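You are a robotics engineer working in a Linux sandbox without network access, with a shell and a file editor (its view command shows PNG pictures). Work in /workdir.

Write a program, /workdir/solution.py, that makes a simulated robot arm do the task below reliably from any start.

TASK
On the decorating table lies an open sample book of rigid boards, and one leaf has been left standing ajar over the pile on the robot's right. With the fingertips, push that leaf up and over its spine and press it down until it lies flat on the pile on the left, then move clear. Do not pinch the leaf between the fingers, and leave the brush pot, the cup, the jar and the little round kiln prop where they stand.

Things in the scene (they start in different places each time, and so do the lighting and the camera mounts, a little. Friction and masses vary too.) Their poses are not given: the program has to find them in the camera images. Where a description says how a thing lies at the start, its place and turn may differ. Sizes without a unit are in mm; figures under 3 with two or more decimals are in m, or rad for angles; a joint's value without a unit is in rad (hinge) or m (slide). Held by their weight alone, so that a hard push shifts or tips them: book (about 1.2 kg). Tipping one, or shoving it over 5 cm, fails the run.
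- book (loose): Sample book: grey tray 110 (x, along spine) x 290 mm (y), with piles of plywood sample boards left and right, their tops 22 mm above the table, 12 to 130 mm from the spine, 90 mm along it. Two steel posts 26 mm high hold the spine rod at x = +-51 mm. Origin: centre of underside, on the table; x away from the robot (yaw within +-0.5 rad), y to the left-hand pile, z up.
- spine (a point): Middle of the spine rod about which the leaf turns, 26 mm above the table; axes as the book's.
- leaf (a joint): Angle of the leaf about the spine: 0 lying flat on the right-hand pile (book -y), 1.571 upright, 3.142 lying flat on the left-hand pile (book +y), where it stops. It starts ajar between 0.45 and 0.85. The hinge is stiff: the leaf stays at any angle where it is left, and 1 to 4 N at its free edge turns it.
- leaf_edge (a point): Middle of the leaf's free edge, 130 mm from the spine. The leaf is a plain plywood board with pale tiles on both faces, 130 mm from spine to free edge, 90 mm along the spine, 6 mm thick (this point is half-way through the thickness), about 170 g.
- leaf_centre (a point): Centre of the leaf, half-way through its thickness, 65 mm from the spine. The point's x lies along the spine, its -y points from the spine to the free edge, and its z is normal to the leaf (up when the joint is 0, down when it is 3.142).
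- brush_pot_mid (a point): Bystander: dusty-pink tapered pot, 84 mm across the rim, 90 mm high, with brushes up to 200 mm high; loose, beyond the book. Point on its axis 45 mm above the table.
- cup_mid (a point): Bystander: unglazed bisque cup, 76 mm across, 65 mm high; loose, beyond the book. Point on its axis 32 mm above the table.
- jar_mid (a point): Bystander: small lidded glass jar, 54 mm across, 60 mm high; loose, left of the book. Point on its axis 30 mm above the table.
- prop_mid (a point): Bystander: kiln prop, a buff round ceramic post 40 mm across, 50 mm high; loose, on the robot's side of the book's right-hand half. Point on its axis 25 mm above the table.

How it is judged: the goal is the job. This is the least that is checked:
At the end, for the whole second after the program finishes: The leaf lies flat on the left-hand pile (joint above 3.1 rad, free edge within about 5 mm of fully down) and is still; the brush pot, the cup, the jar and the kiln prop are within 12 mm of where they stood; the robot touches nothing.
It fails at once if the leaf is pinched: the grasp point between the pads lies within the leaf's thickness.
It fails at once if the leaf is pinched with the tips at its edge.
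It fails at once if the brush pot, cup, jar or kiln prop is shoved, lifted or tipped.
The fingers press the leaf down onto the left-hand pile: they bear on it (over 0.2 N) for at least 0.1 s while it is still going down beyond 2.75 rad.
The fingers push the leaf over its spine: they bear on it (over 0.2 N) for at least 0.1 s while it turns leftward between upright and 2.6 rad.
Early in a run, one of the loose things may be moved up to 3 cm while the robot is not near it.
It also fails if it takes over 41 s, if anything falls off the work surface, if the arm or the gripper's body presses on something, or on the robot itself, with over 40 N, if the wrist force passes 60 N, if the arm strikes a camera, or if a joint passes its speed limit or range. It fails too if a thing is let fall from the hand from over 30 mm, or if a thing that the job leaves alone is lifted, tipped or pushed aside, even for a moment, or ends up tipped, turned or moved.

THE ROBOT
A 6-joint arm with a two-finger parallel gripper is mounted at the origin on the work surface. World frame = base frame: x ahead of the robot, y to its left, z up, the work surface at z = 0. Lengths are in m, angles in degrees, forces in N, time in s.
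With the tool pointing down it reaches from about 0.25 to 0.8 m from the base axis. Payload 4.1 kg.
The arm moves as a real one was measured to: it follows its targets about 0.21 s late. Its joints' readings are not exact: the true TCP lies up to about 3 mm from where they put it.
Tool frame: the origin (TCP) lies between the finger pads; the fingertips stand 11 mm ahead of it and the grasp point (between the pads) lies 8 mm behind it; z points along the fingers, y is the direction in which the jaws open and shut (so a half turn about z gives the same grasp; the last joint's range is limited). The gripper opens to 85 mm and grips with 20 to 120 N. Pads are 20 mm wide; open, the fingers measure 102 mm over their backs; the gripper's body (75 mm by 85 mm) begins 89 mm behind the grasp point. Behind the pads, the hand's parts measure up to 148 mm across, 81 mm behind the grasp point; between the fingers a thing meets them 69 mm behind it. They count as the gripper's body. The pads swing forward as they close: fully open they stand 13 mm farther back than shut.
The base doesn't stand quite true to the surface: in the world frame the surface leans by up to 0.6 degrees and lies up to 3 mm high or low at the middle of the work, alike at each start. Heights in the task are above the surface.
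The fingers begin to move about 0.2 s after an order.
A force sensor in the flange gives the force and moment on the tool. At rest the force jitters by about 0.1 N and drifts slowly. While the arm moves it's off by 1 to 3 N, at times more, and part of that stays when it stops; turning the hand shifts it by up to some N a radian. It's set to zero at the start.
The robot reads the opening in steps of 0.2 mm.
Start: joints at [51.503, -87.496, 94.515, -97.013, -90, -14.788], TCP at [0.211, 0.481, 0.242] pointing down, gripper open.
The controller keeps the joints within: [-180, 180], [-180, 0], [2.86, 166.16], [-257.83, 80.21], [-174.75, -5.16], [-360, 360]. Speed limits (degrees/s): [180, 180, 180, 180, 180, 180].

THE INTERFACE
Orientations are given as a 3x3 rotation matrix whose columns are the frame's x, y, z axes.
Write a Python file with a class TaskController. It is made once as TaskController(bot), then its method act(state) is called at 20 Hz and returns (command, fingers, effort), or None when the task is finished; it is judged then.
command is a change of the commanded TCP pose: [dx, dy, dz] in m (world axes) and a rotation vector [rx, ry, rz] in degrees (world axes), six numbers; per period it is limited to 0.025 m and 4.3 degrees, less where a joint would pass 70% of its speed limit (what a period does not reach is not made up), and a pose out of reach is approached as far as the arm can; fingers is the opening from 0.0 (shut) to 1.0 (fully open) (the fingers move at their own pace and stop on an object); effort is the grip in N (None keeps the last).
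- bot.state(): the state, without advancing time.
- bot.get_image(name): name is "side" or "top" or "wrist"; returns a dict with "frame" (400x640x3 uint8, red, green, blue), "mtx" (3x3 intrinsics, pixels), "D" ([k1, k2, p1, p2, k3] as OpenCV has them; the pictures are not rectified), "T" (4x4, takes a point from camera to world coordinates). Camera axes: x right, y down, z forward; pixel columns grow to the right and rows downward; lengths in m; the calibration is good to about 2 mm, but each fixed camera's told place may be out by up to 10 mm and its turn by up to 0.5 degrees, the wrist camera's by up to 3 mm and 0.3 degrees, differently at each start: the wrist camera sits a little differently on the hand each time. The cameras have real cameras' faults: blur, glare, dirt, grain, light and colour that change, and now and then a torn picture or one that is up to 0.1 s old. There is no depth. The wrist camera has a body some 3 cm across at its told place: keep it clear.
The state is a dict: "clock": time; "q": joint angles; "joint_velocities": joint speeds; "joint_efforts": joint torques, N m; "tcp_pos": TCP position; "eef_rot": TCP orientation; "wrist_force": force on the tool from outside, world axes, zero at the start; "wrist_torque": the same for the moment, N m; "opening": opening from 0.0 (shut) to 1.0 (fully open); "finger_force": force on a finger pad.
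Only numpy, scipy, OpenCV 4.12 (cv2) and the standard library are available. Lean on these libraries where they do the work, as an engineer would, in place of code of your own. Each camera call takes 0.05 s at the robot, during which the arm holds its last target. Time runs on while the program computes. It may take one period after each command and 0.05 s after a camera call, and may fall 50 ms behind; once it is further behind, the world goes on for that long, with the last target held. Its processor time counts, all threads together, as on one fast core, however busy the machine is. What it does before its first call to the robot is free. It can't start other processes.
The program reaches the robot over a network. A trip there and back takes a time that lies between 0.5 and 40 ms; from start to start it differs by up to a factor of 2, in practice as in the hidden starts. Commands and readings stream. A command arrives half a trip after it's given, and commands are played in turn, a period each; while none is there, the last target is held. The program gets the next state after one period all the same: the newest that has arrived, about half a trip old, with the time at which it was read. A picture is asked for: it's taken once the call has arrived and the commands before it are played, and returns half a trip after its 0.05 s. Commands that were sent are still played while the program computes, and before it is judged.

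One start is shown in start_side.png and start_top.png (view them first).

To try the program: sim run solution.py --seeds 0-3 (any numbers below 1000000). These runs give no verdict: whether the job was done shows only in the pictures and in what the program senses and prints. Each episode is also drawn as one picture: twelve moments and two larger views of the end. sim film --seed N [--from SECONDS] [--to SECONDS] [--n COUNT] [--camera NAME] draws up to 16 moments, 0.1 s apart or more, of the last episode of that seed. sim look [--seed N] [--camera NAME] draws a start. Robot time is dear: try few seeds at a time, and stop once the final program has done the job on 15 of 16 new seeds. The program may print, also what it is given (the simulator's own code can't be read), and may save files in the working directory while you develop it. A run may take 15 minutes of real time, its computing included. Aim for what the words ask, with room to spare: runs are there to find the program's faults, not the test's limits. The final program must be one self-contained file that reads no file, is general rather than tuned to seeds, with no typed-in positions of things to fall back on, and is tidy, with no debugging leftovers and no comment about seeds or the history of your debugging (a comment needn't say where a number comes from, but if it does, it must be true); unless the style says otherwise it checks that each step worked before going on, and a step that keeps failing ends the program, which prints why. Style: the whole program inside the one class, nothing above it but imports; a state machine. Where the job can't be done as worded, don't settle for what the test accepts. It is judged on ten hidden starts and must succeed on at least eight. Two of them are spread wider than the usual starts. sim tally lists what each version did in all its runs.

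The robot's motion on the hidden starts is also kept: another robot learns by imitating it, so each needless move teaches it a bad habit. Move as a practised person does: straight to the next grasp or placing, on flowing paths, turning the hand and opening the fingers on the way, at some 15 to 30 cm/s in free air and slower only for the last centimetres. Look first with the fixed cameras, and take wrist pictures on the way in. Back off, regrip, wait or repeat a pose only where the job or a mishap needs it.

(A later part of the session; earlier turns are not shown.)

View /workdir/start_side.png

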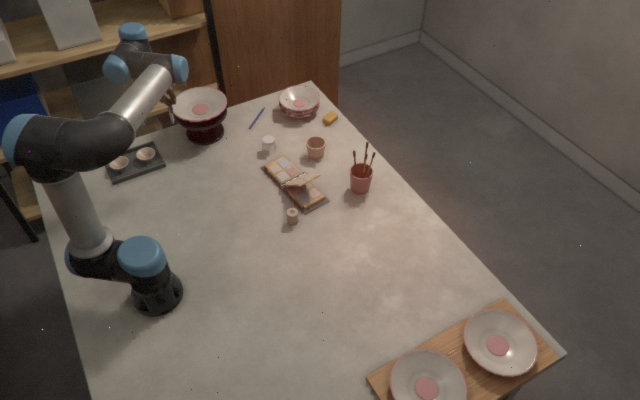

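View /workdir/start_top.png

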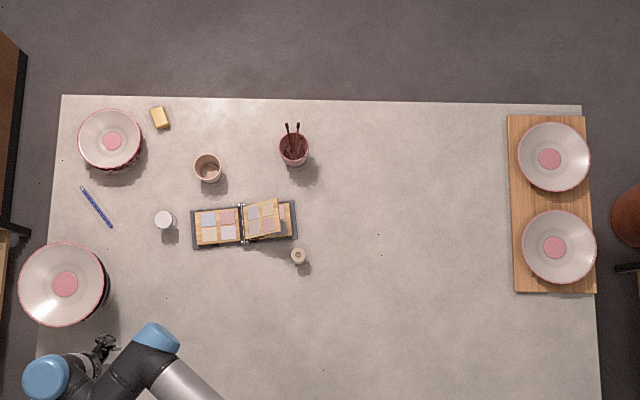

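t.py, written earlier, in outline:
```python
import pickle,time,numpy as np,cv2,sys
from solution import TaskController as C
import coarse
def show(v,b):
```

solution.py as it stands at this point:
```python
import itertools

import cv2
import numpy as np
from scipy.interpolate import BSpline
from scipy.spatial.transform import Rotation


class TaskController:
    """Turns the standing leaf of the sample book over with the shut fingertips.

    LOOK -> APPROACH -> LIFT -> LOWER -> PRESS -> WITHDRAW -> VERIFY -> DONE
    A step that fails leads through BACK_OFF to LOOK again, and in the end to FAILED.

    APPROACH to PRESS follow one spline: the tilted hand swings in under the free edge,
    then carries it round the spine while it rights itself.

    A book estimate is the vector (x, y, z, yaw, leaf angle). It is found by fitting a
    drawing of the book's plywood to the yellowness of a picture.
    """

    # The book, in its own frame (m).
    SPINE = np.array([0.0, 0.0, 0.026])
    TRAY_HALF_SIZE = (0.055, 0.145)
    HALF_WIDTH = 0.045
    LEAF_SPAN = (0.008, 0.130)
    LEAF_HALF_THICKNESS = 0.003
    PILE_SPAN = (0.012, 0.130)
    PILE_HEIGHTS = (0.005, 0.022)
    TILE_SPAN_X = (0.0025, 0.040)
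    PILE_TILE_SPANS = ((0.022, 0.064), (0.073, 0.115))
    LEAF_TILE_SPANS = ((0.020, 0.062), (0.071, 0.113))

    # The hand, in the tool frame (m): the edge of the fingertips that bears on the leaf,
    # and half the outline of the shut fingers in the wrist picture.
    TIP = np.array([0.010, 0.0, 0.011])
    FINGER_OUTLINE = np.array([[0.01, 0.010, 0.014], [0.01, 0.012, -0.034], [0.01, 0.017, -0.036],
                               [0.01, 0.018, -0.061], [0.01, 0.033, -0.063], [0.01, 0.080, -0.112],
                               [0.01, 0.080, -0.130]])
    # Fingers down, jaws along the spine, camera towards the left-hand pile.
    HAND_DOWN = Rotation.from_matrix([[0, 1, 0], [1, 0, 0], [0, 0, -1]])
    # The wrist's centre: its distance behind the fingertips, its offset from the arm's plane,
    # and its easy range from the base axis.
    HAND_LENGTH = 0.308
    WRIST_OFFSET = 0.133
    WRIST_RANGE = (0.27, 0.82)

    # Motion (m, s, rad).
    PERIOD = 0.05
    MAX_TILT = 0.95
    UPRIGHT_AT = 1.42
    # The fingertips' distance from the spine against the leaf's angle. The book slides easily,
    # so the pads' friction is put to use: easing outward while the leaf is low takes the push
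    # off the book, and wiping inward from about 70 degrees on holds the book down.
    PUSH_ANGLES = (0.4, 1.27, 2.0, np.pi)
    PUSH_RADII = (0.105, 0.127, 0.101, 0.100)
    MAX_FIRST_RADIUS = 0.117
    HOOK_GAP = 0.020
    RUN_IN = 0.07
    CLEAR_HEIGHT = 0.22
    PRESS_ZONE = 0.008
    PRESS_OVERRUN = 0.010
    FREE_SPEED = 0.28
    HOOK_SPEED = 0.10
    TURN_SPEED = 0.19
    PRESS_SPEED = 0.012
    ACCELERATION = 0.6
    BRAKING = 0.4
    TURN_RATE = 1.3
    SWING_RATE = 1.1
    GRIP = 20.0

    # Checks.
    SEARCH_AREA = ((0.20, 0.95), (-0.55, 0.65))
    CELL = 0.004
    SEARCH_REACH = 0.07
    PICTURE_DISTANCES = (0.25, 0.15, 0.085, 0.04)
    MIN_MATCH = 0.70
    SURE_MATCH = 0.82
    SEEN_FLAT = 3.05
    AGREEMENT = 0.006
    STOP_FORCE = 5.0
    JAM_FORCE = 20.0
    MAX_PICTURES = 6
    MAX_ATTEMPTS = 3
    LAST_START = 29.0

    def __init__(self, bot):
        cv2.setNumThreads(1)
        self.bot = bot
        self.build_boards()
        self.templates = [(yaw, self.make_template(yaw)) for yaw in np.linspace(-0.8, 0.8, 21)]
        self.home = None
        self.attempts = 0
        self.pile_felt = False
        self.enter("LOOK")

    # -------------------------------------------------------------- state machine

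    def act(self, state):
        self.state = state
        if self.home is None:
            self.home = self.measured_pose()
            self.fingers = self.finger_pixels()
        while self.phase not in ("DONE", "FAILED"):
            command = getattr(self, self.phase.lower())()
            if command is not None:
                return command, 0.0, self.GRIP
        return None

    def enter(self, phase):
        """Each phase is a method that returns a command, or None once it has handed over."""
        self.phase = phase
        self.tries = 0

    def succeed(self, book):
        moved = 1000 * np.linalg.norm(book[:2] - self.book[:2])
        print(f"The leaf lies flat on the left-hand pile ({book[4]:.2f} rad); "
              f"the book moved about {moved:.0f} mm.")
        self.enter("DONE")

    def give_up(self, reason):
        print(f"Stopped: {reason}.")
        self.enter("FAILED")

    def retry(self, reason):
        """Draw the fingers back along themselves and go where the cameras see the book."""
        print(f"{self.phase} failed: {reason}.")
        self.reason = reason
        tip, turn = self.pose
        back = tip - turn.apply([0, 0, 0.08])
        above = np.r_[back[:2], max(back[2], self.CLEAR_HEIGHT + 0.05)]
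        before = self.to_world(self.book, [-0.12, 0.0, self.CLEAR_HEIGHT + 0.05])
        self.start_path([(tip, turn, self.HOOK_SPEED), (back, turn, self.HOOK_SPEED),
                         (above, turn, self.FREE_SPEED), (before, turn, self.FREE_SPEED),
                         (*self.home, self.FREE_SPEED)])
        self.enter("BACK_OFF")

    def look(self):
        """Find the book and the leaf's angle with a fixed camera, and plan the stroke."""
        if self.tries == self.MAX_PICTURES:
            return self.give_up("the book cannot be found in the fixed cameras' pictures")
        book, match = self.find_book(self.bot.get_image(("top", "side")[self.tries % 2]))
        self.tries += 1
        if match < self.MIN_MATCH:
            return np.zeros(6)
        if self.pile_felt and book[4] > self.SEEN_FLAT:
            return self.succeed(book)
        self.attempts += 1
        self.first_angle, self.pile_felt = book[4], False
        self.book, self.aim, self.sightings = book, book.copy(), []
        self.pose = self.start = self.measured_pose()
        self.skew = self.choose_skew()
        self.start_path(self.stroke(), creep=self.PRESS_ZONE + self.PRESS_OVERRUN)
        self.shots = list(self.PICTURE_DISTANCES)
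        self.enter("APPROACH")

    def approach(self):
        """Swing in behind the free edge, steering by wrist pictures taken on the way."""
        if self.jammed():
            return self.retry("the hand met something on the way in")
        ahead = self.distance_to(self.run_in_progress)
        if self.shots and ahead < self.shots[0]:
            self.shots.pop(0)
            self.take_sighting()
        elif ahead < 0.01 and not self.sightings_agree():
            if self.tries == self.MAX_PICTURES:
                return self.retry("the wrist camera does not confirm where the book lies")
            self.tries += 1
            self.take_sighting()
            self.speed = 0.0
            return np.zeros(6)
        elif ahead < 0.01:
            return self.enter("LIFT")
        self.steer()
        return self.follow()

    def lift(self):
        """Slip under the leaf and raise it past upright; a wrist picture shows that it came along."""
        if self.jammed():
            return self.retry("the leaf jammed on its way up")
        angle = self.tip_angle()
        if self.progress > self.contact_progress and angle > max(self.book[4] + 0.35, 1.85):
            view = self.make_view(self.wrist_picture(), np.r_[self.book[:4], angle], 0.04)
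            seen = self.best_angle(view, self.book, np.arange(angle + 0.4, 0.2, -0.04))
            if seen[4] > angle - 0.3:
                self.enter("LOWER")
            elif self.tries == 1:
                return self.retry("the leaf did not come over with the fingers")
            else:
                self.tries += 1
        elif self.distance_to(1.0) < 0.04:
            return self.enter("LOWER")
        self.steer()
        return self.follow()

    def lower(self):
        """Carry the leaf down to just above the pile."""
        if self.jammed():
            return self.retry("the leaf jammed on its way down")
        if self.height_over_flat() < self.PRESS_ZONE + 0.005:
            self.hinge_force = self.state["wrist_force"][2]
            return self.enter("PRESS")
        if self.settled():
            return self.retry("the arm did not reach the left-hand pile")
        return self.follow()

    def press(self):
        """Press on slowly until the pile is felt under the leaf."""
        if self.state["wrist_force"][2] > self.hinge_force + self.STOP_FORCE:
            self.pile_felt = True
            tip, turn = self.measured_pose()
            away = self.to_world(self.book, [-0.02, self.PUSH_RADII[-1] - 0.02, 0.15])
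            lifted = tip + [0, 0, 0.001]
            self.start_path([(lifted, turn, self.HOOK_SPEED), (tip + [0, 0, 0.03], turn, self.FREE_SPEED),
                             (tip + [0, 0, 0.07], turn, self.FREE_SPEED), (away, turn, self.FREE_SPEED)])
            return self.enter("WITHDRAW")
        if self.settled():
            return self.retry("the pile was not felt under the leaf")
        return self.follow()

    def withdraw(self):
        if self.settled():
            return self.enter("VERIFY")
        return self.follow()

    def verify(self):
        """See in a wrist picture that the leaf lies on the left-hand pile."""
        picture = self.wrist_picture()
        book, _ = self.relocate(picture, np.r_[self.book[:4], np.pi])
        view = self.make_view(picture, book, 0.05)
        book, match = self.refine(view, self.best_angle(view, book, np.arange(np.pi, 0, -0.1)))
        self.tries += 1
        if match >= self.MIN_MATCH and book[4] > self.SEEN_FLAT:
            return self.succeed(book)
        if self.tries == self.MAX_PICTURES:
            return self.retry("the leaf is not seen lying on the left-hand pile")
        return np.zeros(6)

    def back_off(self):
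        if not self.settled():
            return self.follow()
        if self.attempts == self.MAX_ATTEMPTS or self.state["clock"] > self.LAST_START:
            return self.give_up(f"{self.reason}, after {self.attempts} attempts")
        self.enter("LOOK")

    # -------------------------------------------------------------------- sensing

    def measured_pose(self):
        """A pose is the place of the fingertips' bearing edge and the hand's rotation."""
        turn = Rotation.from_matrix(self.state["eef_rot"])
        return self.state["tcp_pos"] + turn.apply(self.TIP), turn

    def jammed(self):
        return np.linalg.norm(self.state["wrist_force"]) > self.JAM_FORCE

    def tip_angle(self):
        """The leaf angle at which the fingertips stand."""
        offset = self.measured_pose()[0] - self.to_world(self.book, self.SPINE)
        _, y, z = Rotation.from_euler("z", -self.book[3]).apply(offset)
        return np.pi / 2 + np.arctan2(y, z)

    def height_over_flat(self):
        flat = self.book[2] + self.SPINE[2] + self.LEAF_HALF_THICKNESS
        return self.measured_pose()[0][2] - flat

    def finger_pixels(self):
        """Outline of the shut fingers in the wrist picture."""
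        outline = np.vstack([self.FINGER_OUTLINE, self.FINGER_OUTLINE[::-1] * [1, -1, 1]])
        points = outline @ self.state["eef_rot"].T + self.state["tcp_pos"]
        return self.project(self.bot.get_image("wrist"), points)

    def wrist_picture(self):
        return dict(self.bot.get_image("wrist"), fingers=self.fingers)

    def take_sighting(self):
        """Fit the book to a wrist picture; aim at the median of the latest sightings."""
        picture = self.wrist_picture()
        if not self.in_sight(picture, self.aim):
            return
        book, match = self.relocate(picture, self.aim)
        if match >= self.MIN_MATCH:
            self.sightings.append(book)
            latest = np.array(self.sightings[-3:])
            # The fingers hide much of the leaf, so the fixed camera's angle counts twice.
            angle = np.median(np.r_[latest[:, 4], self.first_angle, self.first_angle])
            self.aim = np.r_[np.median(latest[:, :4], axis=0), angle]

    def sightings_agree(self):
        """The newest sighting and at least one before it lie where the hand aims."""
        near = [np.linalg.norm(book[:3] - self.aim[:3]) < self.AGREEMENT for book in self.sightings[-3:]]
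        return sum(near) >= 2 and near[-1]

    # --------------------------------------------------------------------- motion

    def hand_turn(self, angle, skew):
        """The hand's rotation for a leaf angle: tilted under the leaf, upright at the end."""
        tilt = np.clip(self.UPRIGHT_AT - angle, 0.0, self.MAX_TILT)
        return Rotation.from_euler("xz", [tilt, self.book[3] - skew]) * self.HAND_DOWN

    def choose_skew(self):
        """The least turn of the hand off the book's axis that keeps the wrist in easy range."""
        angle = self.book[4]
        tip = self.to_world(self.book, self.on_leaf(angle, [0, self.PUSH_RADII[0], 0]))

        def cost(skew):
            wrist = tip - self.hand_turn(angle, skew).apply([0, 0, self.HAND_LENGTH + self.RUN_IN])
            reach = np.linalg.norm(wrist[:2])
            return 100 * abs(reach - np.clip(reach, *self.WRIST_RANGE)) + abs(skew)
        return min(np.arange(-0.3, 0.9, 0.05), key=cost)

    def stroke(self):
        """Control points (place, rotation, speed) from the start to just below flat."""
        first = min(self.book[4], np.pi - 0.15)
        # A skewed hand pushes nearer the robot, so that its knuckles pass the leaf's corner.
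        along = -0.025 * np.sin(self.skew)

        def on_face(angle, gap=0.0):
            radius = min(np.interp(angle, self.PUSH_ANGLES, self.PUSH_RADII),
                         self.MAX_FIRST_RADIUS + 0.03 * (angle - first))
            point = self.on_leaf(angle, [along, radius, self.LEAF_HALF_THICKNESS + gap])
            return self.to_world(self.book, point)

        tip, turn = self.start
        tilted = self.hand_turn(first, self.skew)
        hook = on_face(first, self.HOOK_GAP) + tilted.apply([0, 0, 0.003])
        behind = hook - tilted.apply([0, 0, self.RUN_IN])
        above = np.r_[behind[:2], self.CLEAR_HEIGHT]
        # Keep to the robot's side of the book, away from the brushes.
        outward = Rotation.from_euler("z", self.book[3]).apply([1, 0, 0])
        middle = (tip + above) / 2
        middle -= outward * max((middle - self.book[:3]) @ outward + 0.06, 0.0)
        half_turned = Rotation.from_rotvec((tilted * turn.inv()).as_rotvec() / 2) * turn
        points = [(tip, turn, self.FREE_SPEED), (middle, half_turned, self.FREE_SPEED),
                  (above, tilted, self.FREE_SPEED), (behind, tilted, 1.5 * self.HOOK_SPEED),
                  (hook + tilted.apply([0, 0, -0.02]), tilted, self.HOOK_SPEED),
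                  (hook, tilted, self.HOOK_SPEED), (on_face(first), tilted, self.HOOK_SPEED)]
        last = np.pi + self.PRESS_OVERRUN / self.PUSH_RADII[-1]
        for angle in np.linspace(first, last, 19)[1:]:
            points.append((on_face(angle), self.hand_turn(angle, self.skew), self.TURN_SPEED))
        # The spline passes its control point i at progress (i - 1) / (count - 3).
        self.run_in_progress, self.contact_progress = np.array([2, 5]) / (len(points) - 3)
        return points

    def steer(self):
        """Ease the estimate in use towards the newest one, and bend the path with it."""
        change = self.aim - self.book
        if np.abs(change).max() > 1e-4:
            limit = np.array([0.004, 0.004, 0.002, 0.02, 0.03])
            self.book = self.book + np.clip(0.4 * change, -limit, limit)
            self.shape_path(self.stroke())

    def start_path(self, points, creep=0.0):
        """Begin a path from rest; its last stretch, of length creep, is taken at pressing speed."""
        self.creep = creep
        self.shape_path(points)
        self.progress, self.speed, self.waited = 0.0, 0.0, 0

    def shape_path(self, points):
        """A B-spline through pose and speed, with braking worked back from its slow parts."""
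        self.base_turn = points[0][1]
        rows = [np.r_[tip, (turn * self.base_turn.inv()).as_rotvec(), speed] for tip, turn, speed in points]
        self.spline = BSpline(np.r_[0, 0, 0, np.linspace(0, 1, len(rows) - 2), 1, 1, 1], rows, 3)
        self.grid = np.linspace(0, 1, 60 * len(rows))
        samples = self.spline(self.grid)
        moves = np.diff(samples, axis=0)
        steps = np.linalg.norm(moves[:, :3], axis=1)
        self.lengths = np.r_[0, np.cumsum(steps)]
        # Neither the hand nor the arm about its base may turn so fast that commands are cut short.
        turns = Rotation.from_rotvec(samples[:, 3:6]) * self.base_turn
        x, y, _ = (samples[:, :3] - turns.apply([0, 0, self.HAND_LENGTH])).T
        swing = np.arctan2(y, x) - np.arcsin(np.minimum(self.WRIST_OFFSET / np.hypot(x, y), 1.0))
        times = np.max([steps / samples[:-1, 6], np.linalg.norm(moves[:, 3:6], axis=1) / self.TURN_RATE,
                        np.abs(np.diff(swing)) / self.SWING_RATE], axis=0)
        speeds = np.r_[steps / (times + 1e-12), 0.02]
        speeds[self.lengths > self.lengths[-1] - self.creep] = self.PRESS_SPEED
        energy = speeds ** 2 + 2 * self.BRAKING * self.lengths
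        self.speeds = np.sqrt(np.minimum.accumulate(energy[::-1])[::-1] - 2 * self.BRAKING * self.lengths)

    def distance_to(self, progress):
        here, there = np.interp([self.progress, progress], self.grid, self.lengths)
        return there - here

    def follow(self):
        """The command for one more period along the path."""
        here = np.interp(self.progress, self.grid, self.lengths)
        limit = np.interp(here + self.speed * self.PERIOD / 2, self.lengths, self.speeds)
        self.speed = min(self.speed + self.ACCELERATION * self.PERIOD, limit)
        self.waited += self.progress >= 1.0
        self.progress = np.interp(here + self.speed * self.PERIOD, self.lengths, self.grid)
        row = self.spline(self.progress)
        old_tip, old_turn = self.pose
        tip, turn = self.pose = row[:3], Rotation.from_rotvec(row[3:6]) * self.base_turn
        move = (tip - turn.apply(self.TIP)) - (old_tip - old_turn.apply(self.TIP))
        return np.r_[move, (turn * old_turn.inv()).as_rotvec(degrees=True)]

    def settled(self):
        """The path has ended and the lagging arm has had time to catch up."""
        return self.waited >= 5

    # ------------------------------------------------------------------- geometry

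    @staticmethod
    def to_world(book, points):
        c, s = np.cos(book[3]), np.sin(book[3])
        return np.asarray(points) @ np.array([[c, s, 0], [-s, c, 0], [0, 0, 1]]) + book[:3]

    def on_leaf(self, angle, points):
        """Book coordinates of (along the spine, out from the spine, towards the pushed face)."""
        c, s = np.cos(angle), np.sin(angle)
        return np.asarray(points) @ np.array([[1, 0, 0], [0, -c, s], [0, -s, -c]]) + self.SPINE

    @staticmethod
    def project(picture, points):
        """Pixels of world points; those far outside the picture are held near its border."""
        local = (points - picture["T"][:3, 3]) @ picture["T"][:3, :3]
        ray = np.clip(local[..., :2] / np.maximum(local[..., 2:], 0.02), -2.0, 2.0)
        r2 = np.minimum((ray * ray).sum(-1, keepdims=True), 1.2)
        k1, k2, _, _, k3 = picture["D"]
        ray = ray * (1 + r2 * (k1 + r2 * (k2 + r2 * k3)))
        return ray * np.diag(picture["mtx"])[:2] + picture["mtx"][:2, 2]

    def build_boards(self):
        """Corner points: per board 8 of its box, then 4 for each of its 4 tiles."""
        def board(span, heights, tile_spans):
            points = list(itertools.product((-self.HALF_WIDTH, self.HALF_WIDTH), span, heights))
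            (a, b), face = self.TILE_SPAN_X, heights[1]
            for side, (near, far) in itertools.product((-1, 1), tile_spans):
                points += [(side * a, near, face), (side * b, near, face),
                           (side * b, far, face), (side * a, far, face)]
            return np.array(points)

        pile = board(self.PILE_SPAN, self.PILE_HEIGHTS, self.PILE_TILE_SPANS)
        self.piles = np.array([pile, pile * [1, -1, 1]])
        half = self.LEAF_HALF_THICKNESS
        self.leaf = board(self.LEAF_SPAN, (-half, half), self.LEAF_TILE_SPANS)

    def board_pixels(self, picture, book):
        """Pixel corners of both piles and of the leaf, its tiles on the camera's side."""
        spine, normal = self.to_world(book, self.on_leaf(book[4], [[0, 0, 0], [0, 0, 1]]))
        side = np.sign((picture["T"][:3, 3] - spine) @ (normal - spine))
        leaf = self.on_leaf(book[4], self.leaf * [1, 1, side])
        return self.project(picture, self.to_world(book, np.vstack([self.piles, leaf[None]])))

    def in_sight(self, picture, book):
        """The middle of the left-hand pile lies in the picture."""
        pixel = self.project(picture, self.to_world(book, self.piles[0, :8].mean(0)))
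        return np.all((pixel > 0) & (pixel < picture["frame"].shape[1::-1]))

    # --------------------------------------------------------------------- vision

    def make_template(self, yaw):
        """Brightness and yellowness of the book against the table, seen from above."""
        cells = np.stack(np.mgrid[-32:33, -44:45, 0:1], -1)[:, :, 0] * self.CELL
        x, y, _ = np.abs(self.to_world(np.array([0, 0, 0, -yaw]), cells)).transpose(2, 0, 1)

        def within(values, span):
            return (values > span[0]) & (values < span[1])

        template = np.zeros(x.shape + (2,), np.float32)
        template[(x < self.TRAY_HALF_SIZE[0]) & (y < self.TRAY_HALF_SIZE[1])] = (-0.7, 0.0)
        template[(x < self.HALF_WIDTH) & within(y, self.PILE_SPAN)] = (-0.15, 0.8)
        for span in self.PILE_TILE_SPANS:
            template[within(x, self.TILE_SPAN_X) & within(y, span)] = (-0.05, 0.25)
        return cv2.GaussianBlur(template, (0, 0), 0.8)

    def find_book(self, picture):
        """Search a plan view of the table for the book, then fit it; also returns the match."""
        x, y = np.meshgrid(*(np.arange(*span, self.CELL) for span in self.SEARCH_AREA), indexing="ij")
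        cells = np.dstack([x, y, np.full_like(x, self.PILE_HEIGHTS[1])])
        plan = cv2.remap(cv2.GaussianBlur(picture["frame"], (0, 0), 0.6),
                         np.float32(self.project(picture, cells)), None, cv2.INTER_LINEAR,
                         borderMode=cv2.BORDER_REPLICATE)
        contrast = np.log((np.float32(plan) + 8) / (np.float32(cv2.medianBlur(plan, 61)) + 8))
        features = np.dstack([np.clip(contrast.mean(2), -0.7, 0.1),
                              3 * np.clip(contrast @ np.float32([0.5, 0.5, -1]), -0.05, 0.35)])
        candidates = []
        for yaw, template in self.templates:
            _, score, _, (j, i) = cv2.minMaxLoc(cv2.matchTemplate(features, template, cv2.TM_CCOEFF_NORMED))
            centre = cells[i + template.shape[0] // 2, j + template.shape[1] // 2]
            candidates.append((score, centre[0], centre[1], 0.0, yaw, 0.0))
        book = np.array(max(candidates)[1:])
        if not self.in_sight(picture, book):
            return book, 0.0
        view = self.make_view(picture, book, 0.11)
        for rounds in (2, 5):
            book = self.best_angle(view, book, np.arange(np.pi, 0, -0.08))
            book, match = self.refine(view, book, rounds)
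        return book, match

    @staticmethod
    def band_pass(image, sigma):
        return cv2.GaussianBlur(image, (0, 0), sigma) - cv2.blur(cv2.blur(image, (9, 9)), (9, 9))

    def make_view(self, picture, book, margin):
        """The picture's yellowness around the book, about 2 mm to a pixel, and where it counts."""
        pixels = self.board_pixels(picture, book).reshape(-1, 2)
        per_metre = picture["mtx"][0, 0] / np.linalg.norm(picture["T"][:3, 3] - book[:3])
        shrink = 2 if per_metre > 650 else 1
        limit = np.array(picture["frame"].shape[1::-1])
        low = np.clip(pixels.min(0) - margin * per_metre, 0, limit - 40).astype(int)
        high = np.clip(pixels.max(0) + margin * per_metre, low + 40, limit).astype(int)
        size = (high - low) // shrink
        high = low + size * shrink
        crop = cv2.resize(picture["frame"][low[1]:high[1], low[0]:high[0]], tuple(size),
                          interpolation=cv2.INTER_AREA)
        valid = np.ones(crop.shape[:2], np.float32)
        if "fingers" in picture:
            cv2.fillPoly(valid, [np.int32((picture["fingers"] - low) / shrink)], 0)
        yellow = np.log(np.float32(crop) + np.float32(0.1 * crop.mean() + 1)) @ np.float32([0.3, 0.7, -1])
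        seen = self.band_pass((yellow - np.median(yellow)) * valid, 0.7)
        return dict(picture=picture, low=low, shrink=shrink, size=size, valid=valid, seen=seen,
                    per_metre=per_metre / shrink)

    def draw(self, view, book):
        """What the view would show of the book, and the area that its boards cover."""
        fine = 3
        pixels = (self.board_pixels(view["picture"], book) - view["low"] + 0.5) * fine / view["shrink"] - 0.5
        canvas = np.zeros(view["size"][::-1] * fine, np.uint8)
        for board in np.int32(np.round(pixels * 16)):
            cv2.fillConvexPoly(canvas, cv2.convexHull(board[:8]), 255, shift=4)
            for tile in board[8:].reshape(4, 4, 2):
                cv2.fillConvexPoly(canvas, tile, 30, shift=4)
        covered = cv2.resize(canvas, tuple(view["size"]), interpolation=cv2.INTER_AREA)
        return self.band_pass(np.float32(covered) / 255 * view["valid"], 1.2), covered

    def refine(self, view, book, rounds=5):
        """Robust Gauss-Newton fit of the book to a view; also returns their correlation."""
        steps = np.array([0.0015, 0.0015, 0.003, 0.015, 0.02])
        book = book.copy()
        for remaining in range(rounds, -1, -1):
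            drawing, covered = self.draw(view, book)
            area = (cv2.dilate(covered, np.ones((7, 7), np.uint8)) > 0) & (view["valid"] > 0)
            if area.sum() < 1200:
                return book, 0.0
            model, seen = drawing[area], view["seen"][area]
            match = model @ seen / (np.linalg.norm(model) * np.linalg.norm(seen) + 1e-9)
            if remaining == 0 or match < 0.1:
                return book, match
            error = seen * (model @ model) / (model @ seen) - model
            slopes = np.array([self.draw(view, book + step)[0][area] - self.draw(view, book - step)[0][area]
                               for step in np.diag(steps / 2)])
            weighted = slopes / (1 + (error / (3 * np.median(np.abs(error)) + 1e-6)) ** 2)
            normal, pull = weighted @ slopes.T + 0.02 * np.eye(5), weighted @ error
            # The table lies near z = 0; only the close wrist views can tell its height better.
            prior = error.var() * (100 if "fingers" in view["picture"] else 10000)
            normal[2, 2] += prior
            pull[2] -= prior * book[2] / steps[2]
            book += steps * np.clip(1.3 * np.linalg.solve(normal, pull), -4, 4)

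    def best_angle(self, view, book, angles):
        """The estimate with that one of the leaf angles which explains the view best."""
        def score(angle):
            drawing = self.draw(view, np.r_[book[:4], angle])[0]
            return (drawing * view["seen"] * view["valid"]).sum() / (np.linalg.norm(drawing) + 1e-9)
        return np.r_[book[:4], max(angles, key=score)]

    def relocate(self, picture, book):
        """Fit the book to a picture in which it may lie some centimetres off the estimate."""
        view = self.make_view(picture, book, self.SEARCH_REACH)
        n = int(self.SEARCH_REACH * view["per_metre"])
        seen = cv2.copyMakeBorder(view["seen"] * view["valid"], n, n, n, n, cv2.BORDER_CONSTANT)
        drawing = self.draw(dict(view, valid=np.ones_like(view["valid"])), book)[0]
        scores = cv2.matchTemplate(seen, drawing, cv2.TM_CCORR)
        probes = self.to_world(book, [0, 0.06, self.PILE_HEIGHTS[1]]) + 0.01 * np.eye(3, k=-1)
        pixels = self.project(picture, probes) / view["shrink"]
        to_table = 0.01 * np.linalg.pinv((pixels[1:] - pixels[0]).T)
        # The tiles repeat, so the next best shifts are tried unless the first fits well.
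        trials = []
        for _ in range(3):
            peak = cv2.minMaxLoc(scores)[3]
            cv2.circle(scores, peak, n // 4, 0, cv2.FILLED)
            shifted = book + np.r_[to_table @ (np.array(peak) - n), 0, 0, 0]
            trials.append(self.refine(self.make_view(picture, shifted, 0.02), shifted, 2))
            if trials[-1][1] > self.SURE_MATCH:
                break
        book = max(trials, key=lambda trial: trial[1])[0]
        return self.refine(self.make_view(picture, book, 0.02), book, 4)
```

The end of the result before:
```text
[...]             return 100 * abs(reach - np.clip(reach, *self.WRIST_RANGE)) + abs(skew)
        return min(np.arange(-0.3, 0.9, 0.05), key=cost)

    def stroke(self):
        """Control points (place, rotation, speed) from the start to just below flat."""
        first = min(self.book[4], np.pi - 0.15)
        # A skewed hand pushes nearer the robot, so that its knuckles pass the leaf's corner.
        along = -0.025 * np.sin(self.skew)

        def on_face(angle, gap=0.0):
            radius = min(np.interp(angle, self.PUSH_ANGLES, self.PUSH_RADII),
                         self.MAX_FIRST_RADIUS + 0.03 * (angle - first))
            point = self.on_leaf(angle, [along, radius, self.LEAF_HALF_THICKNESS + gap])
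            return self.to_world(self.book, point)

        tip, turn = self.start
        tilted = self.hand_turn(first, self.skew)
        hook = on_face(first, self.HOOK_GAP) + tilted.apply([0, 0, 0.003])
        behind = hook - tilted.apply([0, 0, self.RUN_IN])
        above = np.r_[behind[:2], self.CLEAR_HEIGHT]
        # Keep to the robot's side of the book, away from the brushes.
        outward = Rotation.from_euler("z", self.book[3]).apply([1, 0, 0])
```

```bash
cd /workdir; sed -i 's/SEARCH_AREA = ((0.20, 0.95)/SEARCH_AREA = ((0.16, 0.95)/' solution.py
cat solution.py dbg_tail.py > fault.py; cat >> fault.py <<'E'
    def find_book(s,p):
        b,m=super().find_book(p)
        s.PUSH_RADII=(.15,.15,.12,.1) if s.attempts==0 else Base.PUSH_RADII
        s.MAX_FIRST_RADIUS=.15 if s.attempts==0 else Base.MAX_FIRST_RADIUS
        return b+[.02,-.03,0,0,0],m
E
sim run fault.py --seeds 11-11
```

```text
seed 11: ran (18.77 s, 0.25 s of it while the program computed)
  peaks (forces smoothed over 0.04 s; joint_speed as a share of its limit): {'wrist_N': 15.49, 'joint_speed': 0.41}
  printed:
    0.00 LOOK; 
      fit 0.00 [ 0.5556  0.087   0.     -0.4657  0.4897] 0.93 0.00 APPROACH; 
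      fit 2.22 [ 0.5746  0.0878  0.0018 -0.468   0.4656] 0.91 
      fit 2.65 [ 0.5755  0.0881 -0.0006 -0.4736  0.4806] 0.88 
      fit 2.98 [ 0.5744  0.0876  0.0002 -0.4748  0.4927] 0.89 
      fit 3.26 [ 0.5735  0.0869  0.0014 -0.4747  0.4984] 0.89 3.48 LIFT; lift seen 0.50 tip 1.90; lift seen 0.45 tip 2.09; LIFT failed: the leaf did not come over with the fingers.
    5.77 BACK_OFF; 9.49 LOOK; 
      fit 9.49 [ 0.5557  0.0869  0.     -0.4679  0.4938] 0.92 9.49 APPROACH; 
      fit 11.54 [ 0.5743  0.0878  0.0017 -0.4685  0.4588] 0.93 
      fit 11.97 [ 0.5756  0.0883  0.     -0.4693  0.455 ] 0.90 
      fit 12.35 [ 0.5742  0.0877  0.0005 -0.4761  0.4839] 0.88 
      fit 12.57 [ 0.5733  0.0873  0.0011 -0.4747  0.4997] 0.89 12.86 LIFT; lift seen 2.01 tip 1.93; 14.91 LOWER; 15.73 PRESS; 16.13 WITHDRAW; 17.38 VERIFY; 
      fit 17.38 [ 0.5735  0.0897  0.0029 -0.4652  3.1268] 0.92 
      fit 17.38 [ 0.5734  0.0897  0.0036 -0.4663  3.1375] 0.92 The leaf lies flat on the left-hand pile (3.14 rad); the book moved about 2 mm.
    17.38 DONE; 
      skew -0.00 stop height 4.6 mm, hinge 2.3
      SLID [-1.6  1.5  3.1] yaw 0.008
seed 11 drawn, picture: /workdir/pics/film_26_11.png
1 run
```

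```bash
cd /workdir; sim run solution.py --seeds 100-107
```

```text
seed 100: ran (9.13 s, 0.11 s of it while the program computed)
  peaks (forces smoothed over 0.04 s; joint_speed as a share of its limit): {'wrist_N': 12.03, 'joint_speed': 0.39}
  printed:
    The leaf lies flat on the left-hand pile (3.14 rad); the book moved about 3 mm.
seed 101: ran (9.8 s, 0.1 s of it while the program computed)
  peaks (forces smoothed over 0.04 s; joint_speed as a share of its limit): {'wrist_N': 14.78, 'joint_speed': 0.34}
  printed:
    The leaf lies flat on the left-hand pile (3.12 rad); the book moved about 3 mm.
seed 102: ran (9.21 s, 0.08 s of it while the program computed)
  peaks (forces smoothed over 0.04 s; joint_speed as a share of its limit): {'wrist_N': 15.95, 'joint_speed': 0.38}
  printed:
    The leaf lies flat on the left-hand pile (3.16 rad); the book moved about 4 mm.
seed 103: ran (9.5 s, 0.09 s of it while the program computed)
  peaks (forces smoothed over 0.04 s; joint_speed as a share of its limit): {'wrist_N': 22.51, 'joint_speed': 0.45}
  printed:
    The leaf lies flat on the left-hand pile (3.14 rad); the book moved about 2 mm.
seed 104: ran (9.52 s, 0.11 s of it while the program computed)
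  peaks (forces smoothed over 0.04 s; joint_speed as a share of its limit): {'wrist_N': 14.02, 'joint_speed': 0.41}
  printed:
    The leaf lies flat on the left-hand pile (3.11 rad); the book moved about 4 mm.
seed 105: ran (9.15 s, 0.08 s of it while the program computed)
  peaks (forces smoothed over 0.04 s; joint_speed as a share of its limit): {'wrist_N': 18.17, 'joint_speed': 0.39}
  printed:
    The leaf lies flat on the left-hand pile (3.12 rad); the book moved about 2 mm.
seed 106: ran (10.27 s, 0.11 s of it while the program computed)
  peaks (forces smoothed over 0.04 s; joint_speed as a share of its limit): {'wrist_N': 18.02, 'joint_speed': 0.39}
  printed:
    The leaf lies flat on the left-hand pile (3.16 rad); the book moved about 5 mm.
seed 107: ran (9.47 s, 0.12 s of it while the program computed)
  peaks (forces smoothed over 0.04 s; joint_speed as a share of its limit): {'wrist_N': 16.06, 'joint_speed': 0.36}
  printed:
    The leaf lies flat on the left-hand pile (3.13 rad); the book moved about 1 mm.
seed 100 drawn, picture: /workdir/pics/film_34_100.png
seed 101 drawn, picture: /workdir/pics/film_34_101.png
seed 102 drawn, picture: /workdir/pics/film_34_102.png
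seed 103 drawn, picture: /workdir/pics/film_34_103.png
seed 104 drawn, picture: /workdir/pics/film_34_104.png
seed 105 drawn, picture: /workdir/pics/film_34_105.png
seed 106 drawn, picture: /workdir/pics/film_34_106.png
seed 107 drawn, picture: /workdir/pics/film_34_107.png
8 run
```

```bash
cd /workdir; sim run solution.py --seeds 108-115 | grep -v drawn; python3 - <<'E'
import cv2,glob,numpy as np
for name,rg in(('a',range(100,108)),('b',range(108,116))):
    ims=[]
    for s in rg:
        im=cv2.imread(sorted(glob.glob(f'pics/film_*_{s}.png'))[-1])
        a=im[0:225,0:300];b=im[450:675,900:1200];z=lambda x:cv2.resize(x[60:190,80:230],(346,300),interpolation=cv2.INTER_CUBIC)
        ims.append(np.hstack([z(a),z(b),cv2.resize(im[675:,100:600],(333,300))]))
    cv2.imwrite(f'pics/{name}.png',np.vstack([np.hstack(ims[k:k+2]) for k in range(0,8,2)]))
E
```

View /workdir/pics/a.png

View /workdir/pics/b.png

```text
seed 108: ran (9.2 s, 0.1 s of it while the program computed)
  peaks (forces smoothed over 0.04 s; joint_speed as a share of its limit): {'wrist_N': 16.44, 'joint_speed': 0.39}
  printed:
    The leaf lies flat on the left-hand pile (3.14 rad); the book moved about 2 mm.
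seed 109: ran (9.68 s, 0.11 s of it while the program computed)
  peaks (forces smoothed over 0.04 s; joint_speed as a share of its limit): {'wrist_N': 18.86, 'joint_speed': 0.38}
  printed:
    The leaf lies flat on the left-hand pile (3.12 rad); the book moved about 2 mm.
seed 110: ran (9.55 s, 0.09 s of it while the program computed)
  peaks (forces smoothed over 0.04 s; joint_speed as a share of its limit): {'wrist_N': 23.34, 'joint_speed': 0.4}
  printed:
    The leaf lies flat on the left-hand pile (3.12 rad); the book moved about 2 mm.
seed 111: ran (9.77 s, 0.12 s of it while the program computed)
  peaks (forces smoothed over 0.04 s; joint_speed as a share of its limit): {'wrist_N': 18.43, 'joint_speed': 0.35}
  printed:
    The leaf lies flat on the left-hand pile (3.11 rad); the book moved about 2 mm.
seed 112: ran (9.36 s, 0.1 s of it while the program computed)
  peaks (forces smoothed over 0.04 s; joint_speed as a share of its limit): {'wrist_N': 21.46, 'joint_speed': 0.43}
  printed:
    The leaf lies flat on the left-hand pile (3.12 rad); the book moved about 3 mm.
seed 113: ran (8.43 s, 0.07 s of it while the program computed)
  peaks (forces smoothed over 0.04 s; joint_speed as a share of its limit): {'wrist_N': 32.88, 'joint_speed': 0.33}
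  printed:
    The leaf lies flat on the left-hand pile (3.17 rad); the book moved about 1 mm.
seed 114: ran (10.17 s, 0.12 s of it while the program computed)
  peaks (forces smoothed over 0.04 s; joint_speed as a share of its limit): {'wrist_N': 26.8, 'joint_speed': 0.4}
  printed:
    The leaf lies flat on the left-hand pile (3.14 rad); the book moved about 2 mm.
seed 115: ran (10.17 s, 0.12 s of it while the program computed)
  peaks (forces smoothed over 0.04 s; joint_speed as a share of its limit): {'wrist_N': 14.4, 'joint_speed': 0.34}
  printed:
    The leaf lies flat on the left-hand pile (3.15 rad); the book moved about 1 mm.
8 run
```

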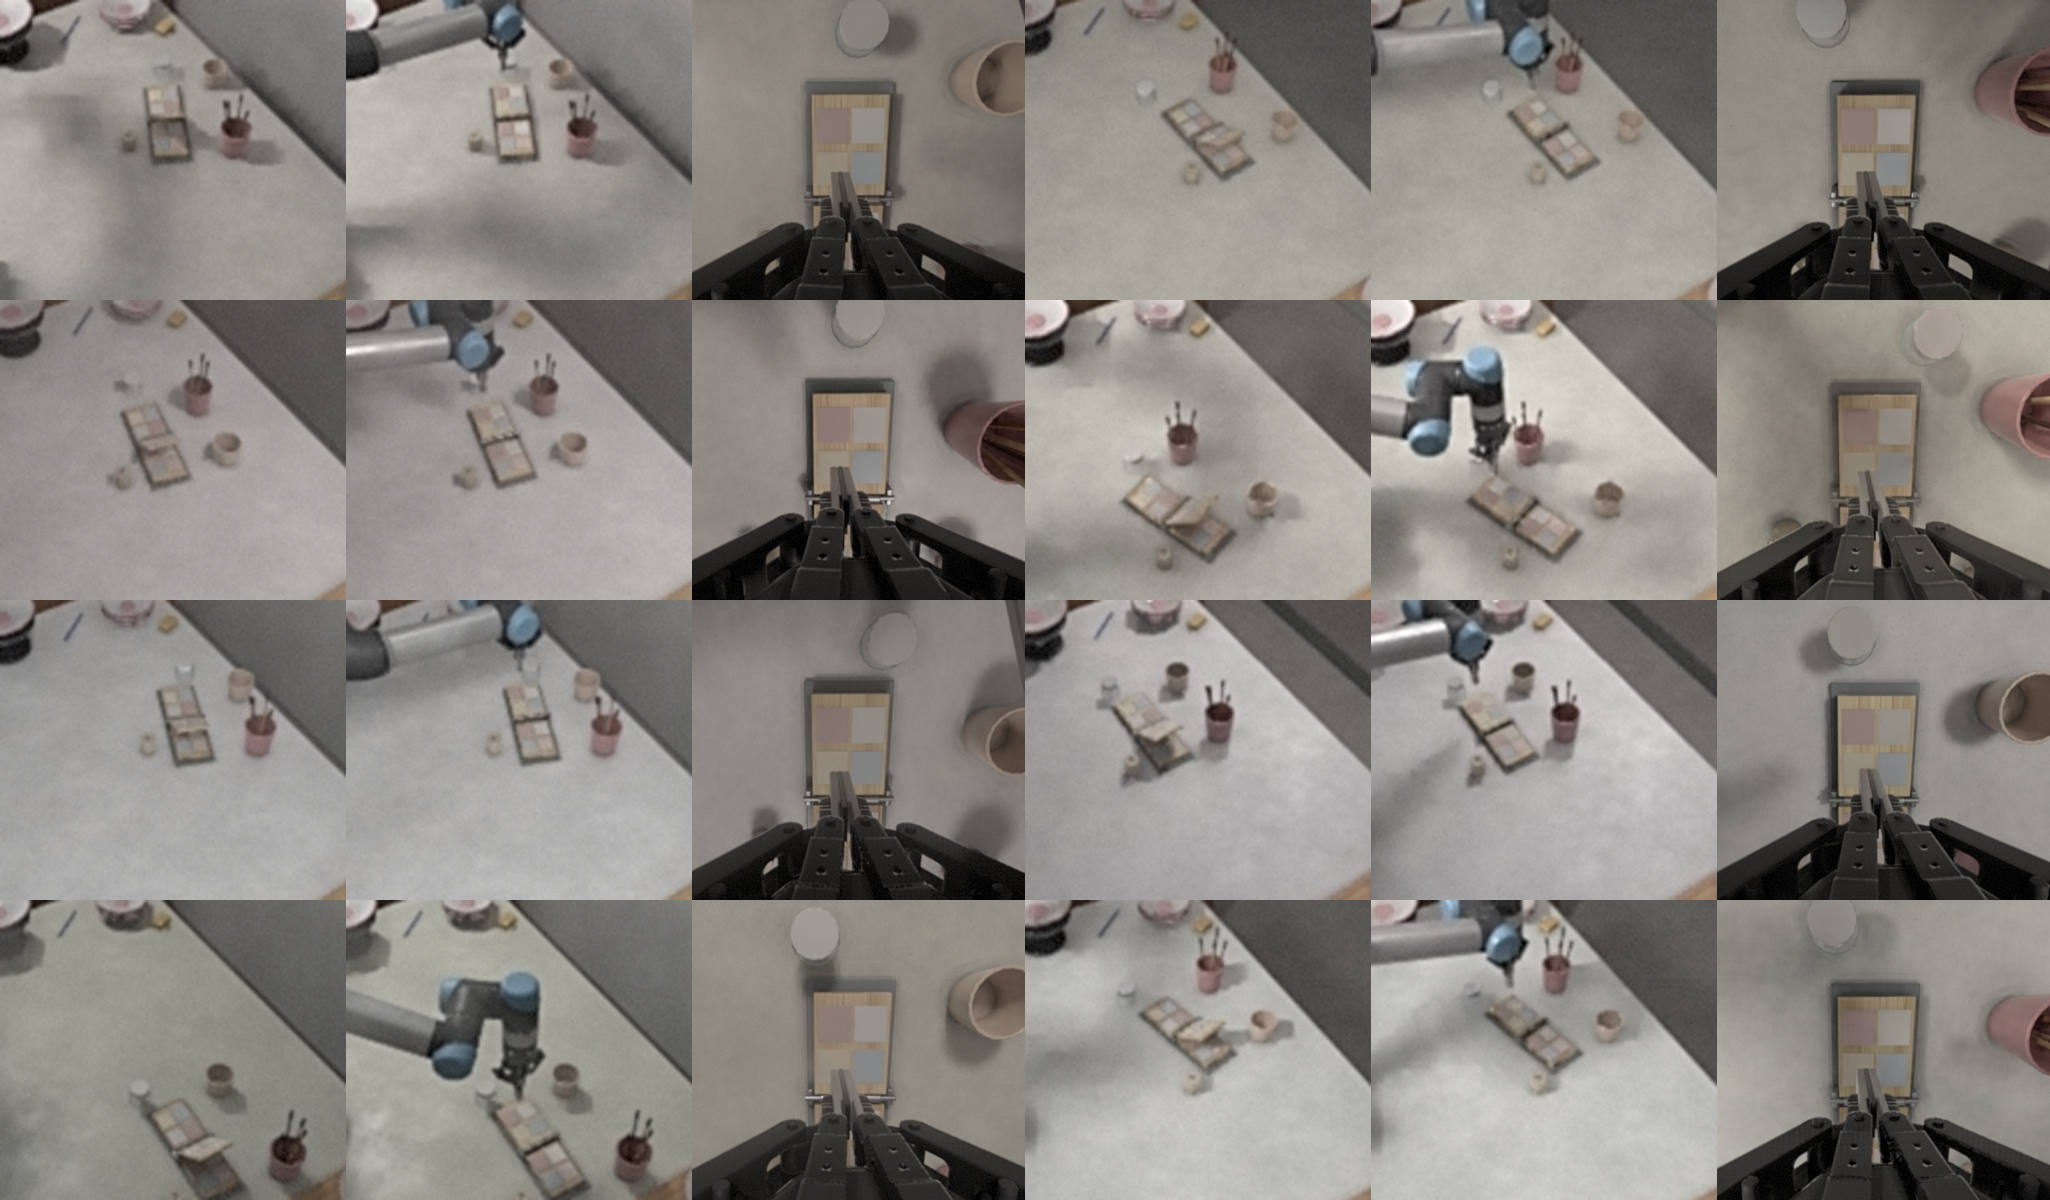

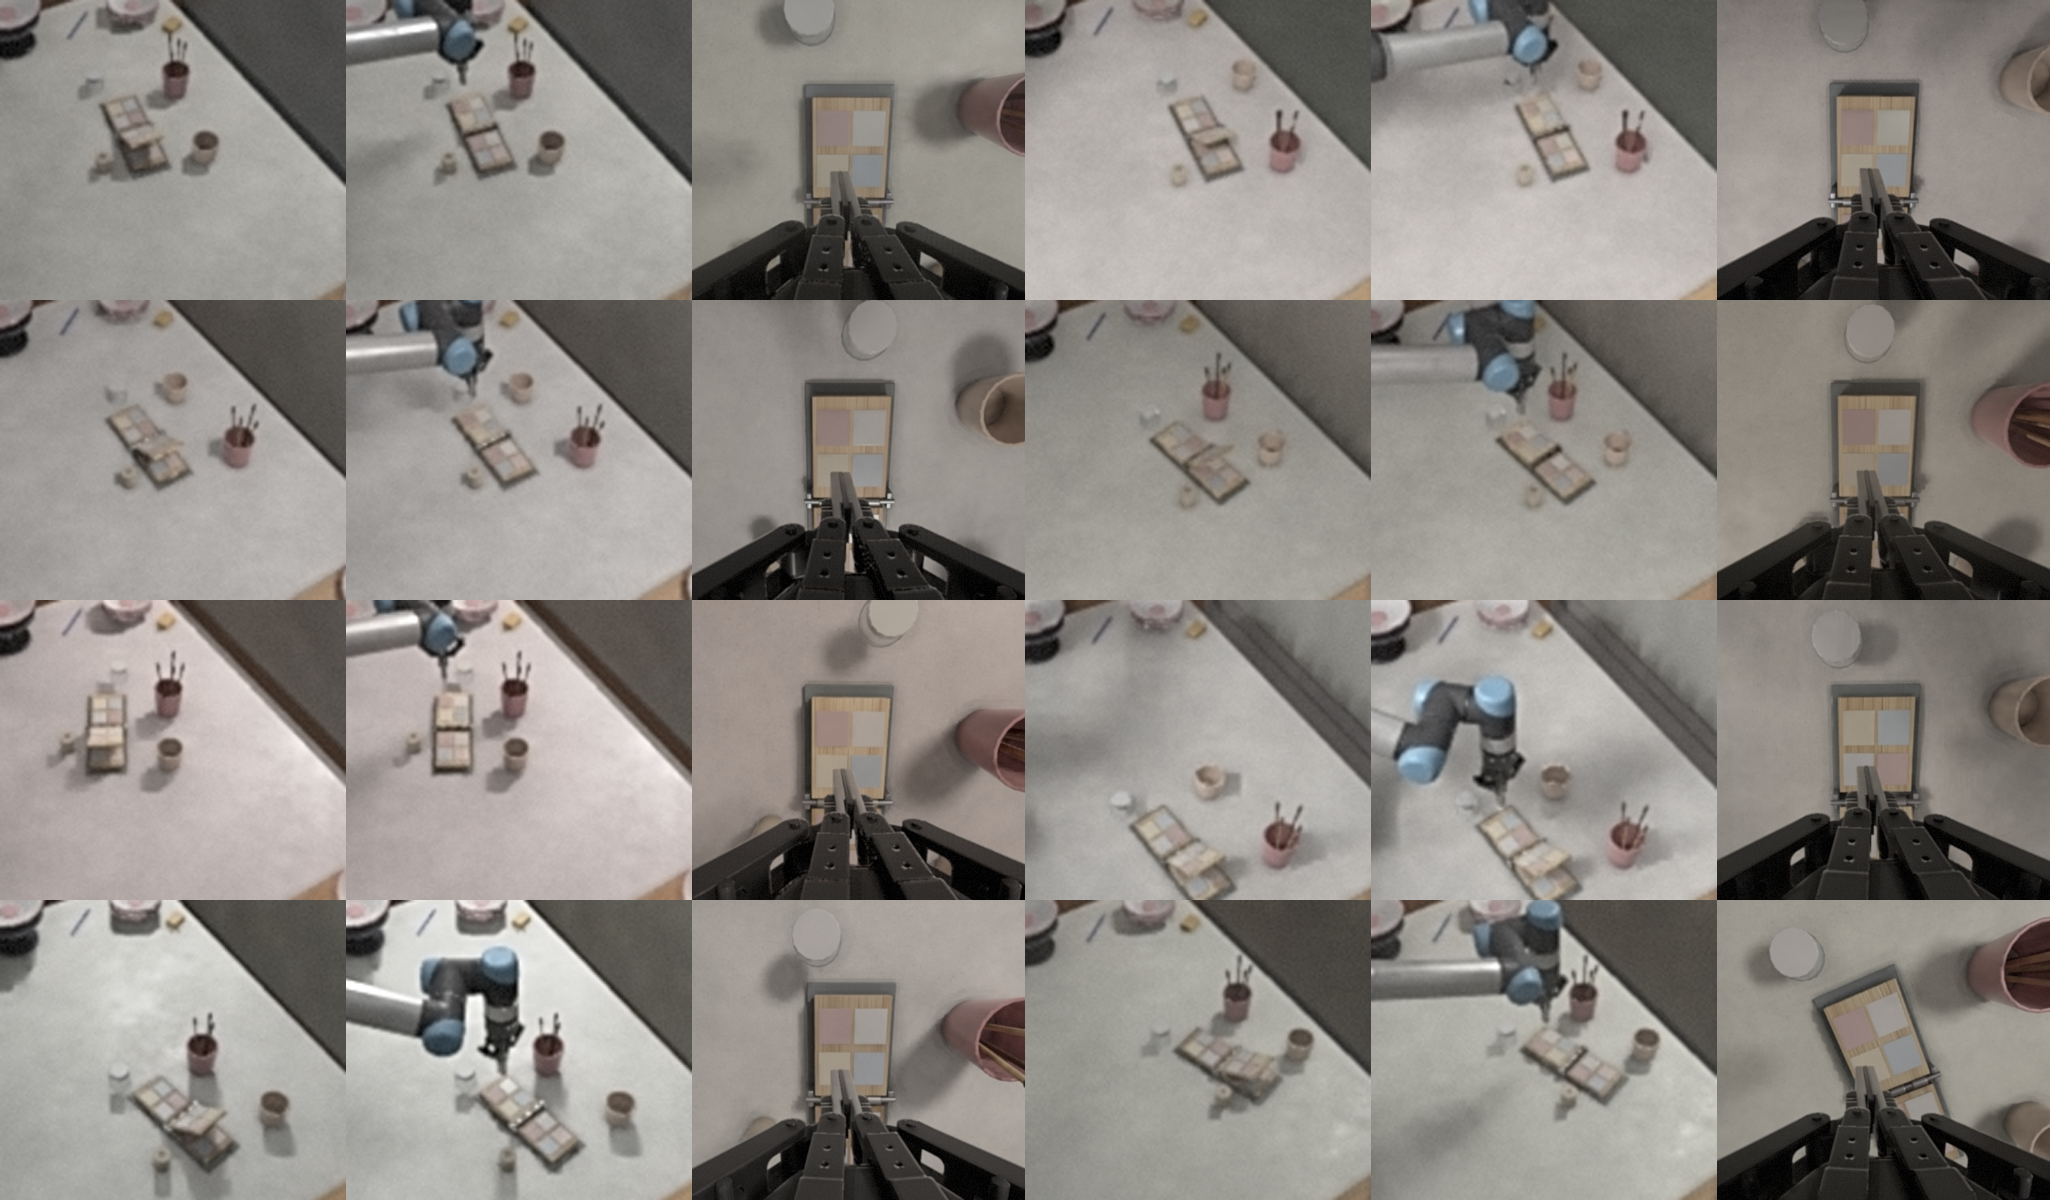

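```bash
cd /workdir; cat solution.py dbg_tail.py > dbg.py; sim run dbg.py --seeds 113-113; python3 - <<'E'
import glob,os,pickle,numpy as np
import solution
solution.TaskController.__init__
import t
f=max(glob.glob('data/r_*'),key=os.path.getmtime);print(f);log,fits=pickle.load(open(f,'rb'))
t.sheet([t.show(v,b) for v,b in fits],4)
E
```

View /workdir/pics/a.png

```text
seed 113: ran (8.43 s, 0.07 s of it while the program computed)
  peaks (forces smoothed over 0.04 s; joint_speed as a share of its limit): {'wrist_N': 32.88, 'joint_speed': 0.33}
  printed:
    0.00 LOOK; 
      fit 0.00 [ 0.4272 -0.229  -0.      0.1197  3.039 ] 0.89 0.00 APPROACH; 
      fit 2.05 [ 0.4779 -0.1678 -0.      0.1197  3.039 ] 0.00 
      fit 2.48 [ 0.425  -0.2343 -0.      0.1197  3.039 ] 0.00 
      fit 2.81 [ 0.414  -0.1662 -0.      0.091   3.0467] 0.36 
      fit 3.09 [ 0.4205 -0.2334  0.0005  0.0918  3.241 ] 0.91 
      fit 3.32 [ 0.4208 -0.2323 -0.0006  0.1032  3.1918] 0.91 3.45 LIFT; 4.25 LOWER; 4.70 PRESS; 5.80 WITHDRAW; 7.05 VERIFY; 
      fit 7.05 [ 0.4213 -0.2325 -0.0003  0.1038  3.1744] 0.92 
      fit 7.05 [ 0.4212 -0.2325 -0.0003  0.1029  3.173 ] 0.92 The leaf lies flat on the left-hand pile (3.17 rad); the book moved about 1 mm.
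    7.05 DONE; 
      skew -0.00 stop height -3.3 mm, hinge 0.6
      SLID [ 0.6  0.3 -0.2] yaw 0.005
seed 113 drawn, picture: /workdir/pics/film_43_113.png
1 run
data/r_0.427_-0.229.pkl
```

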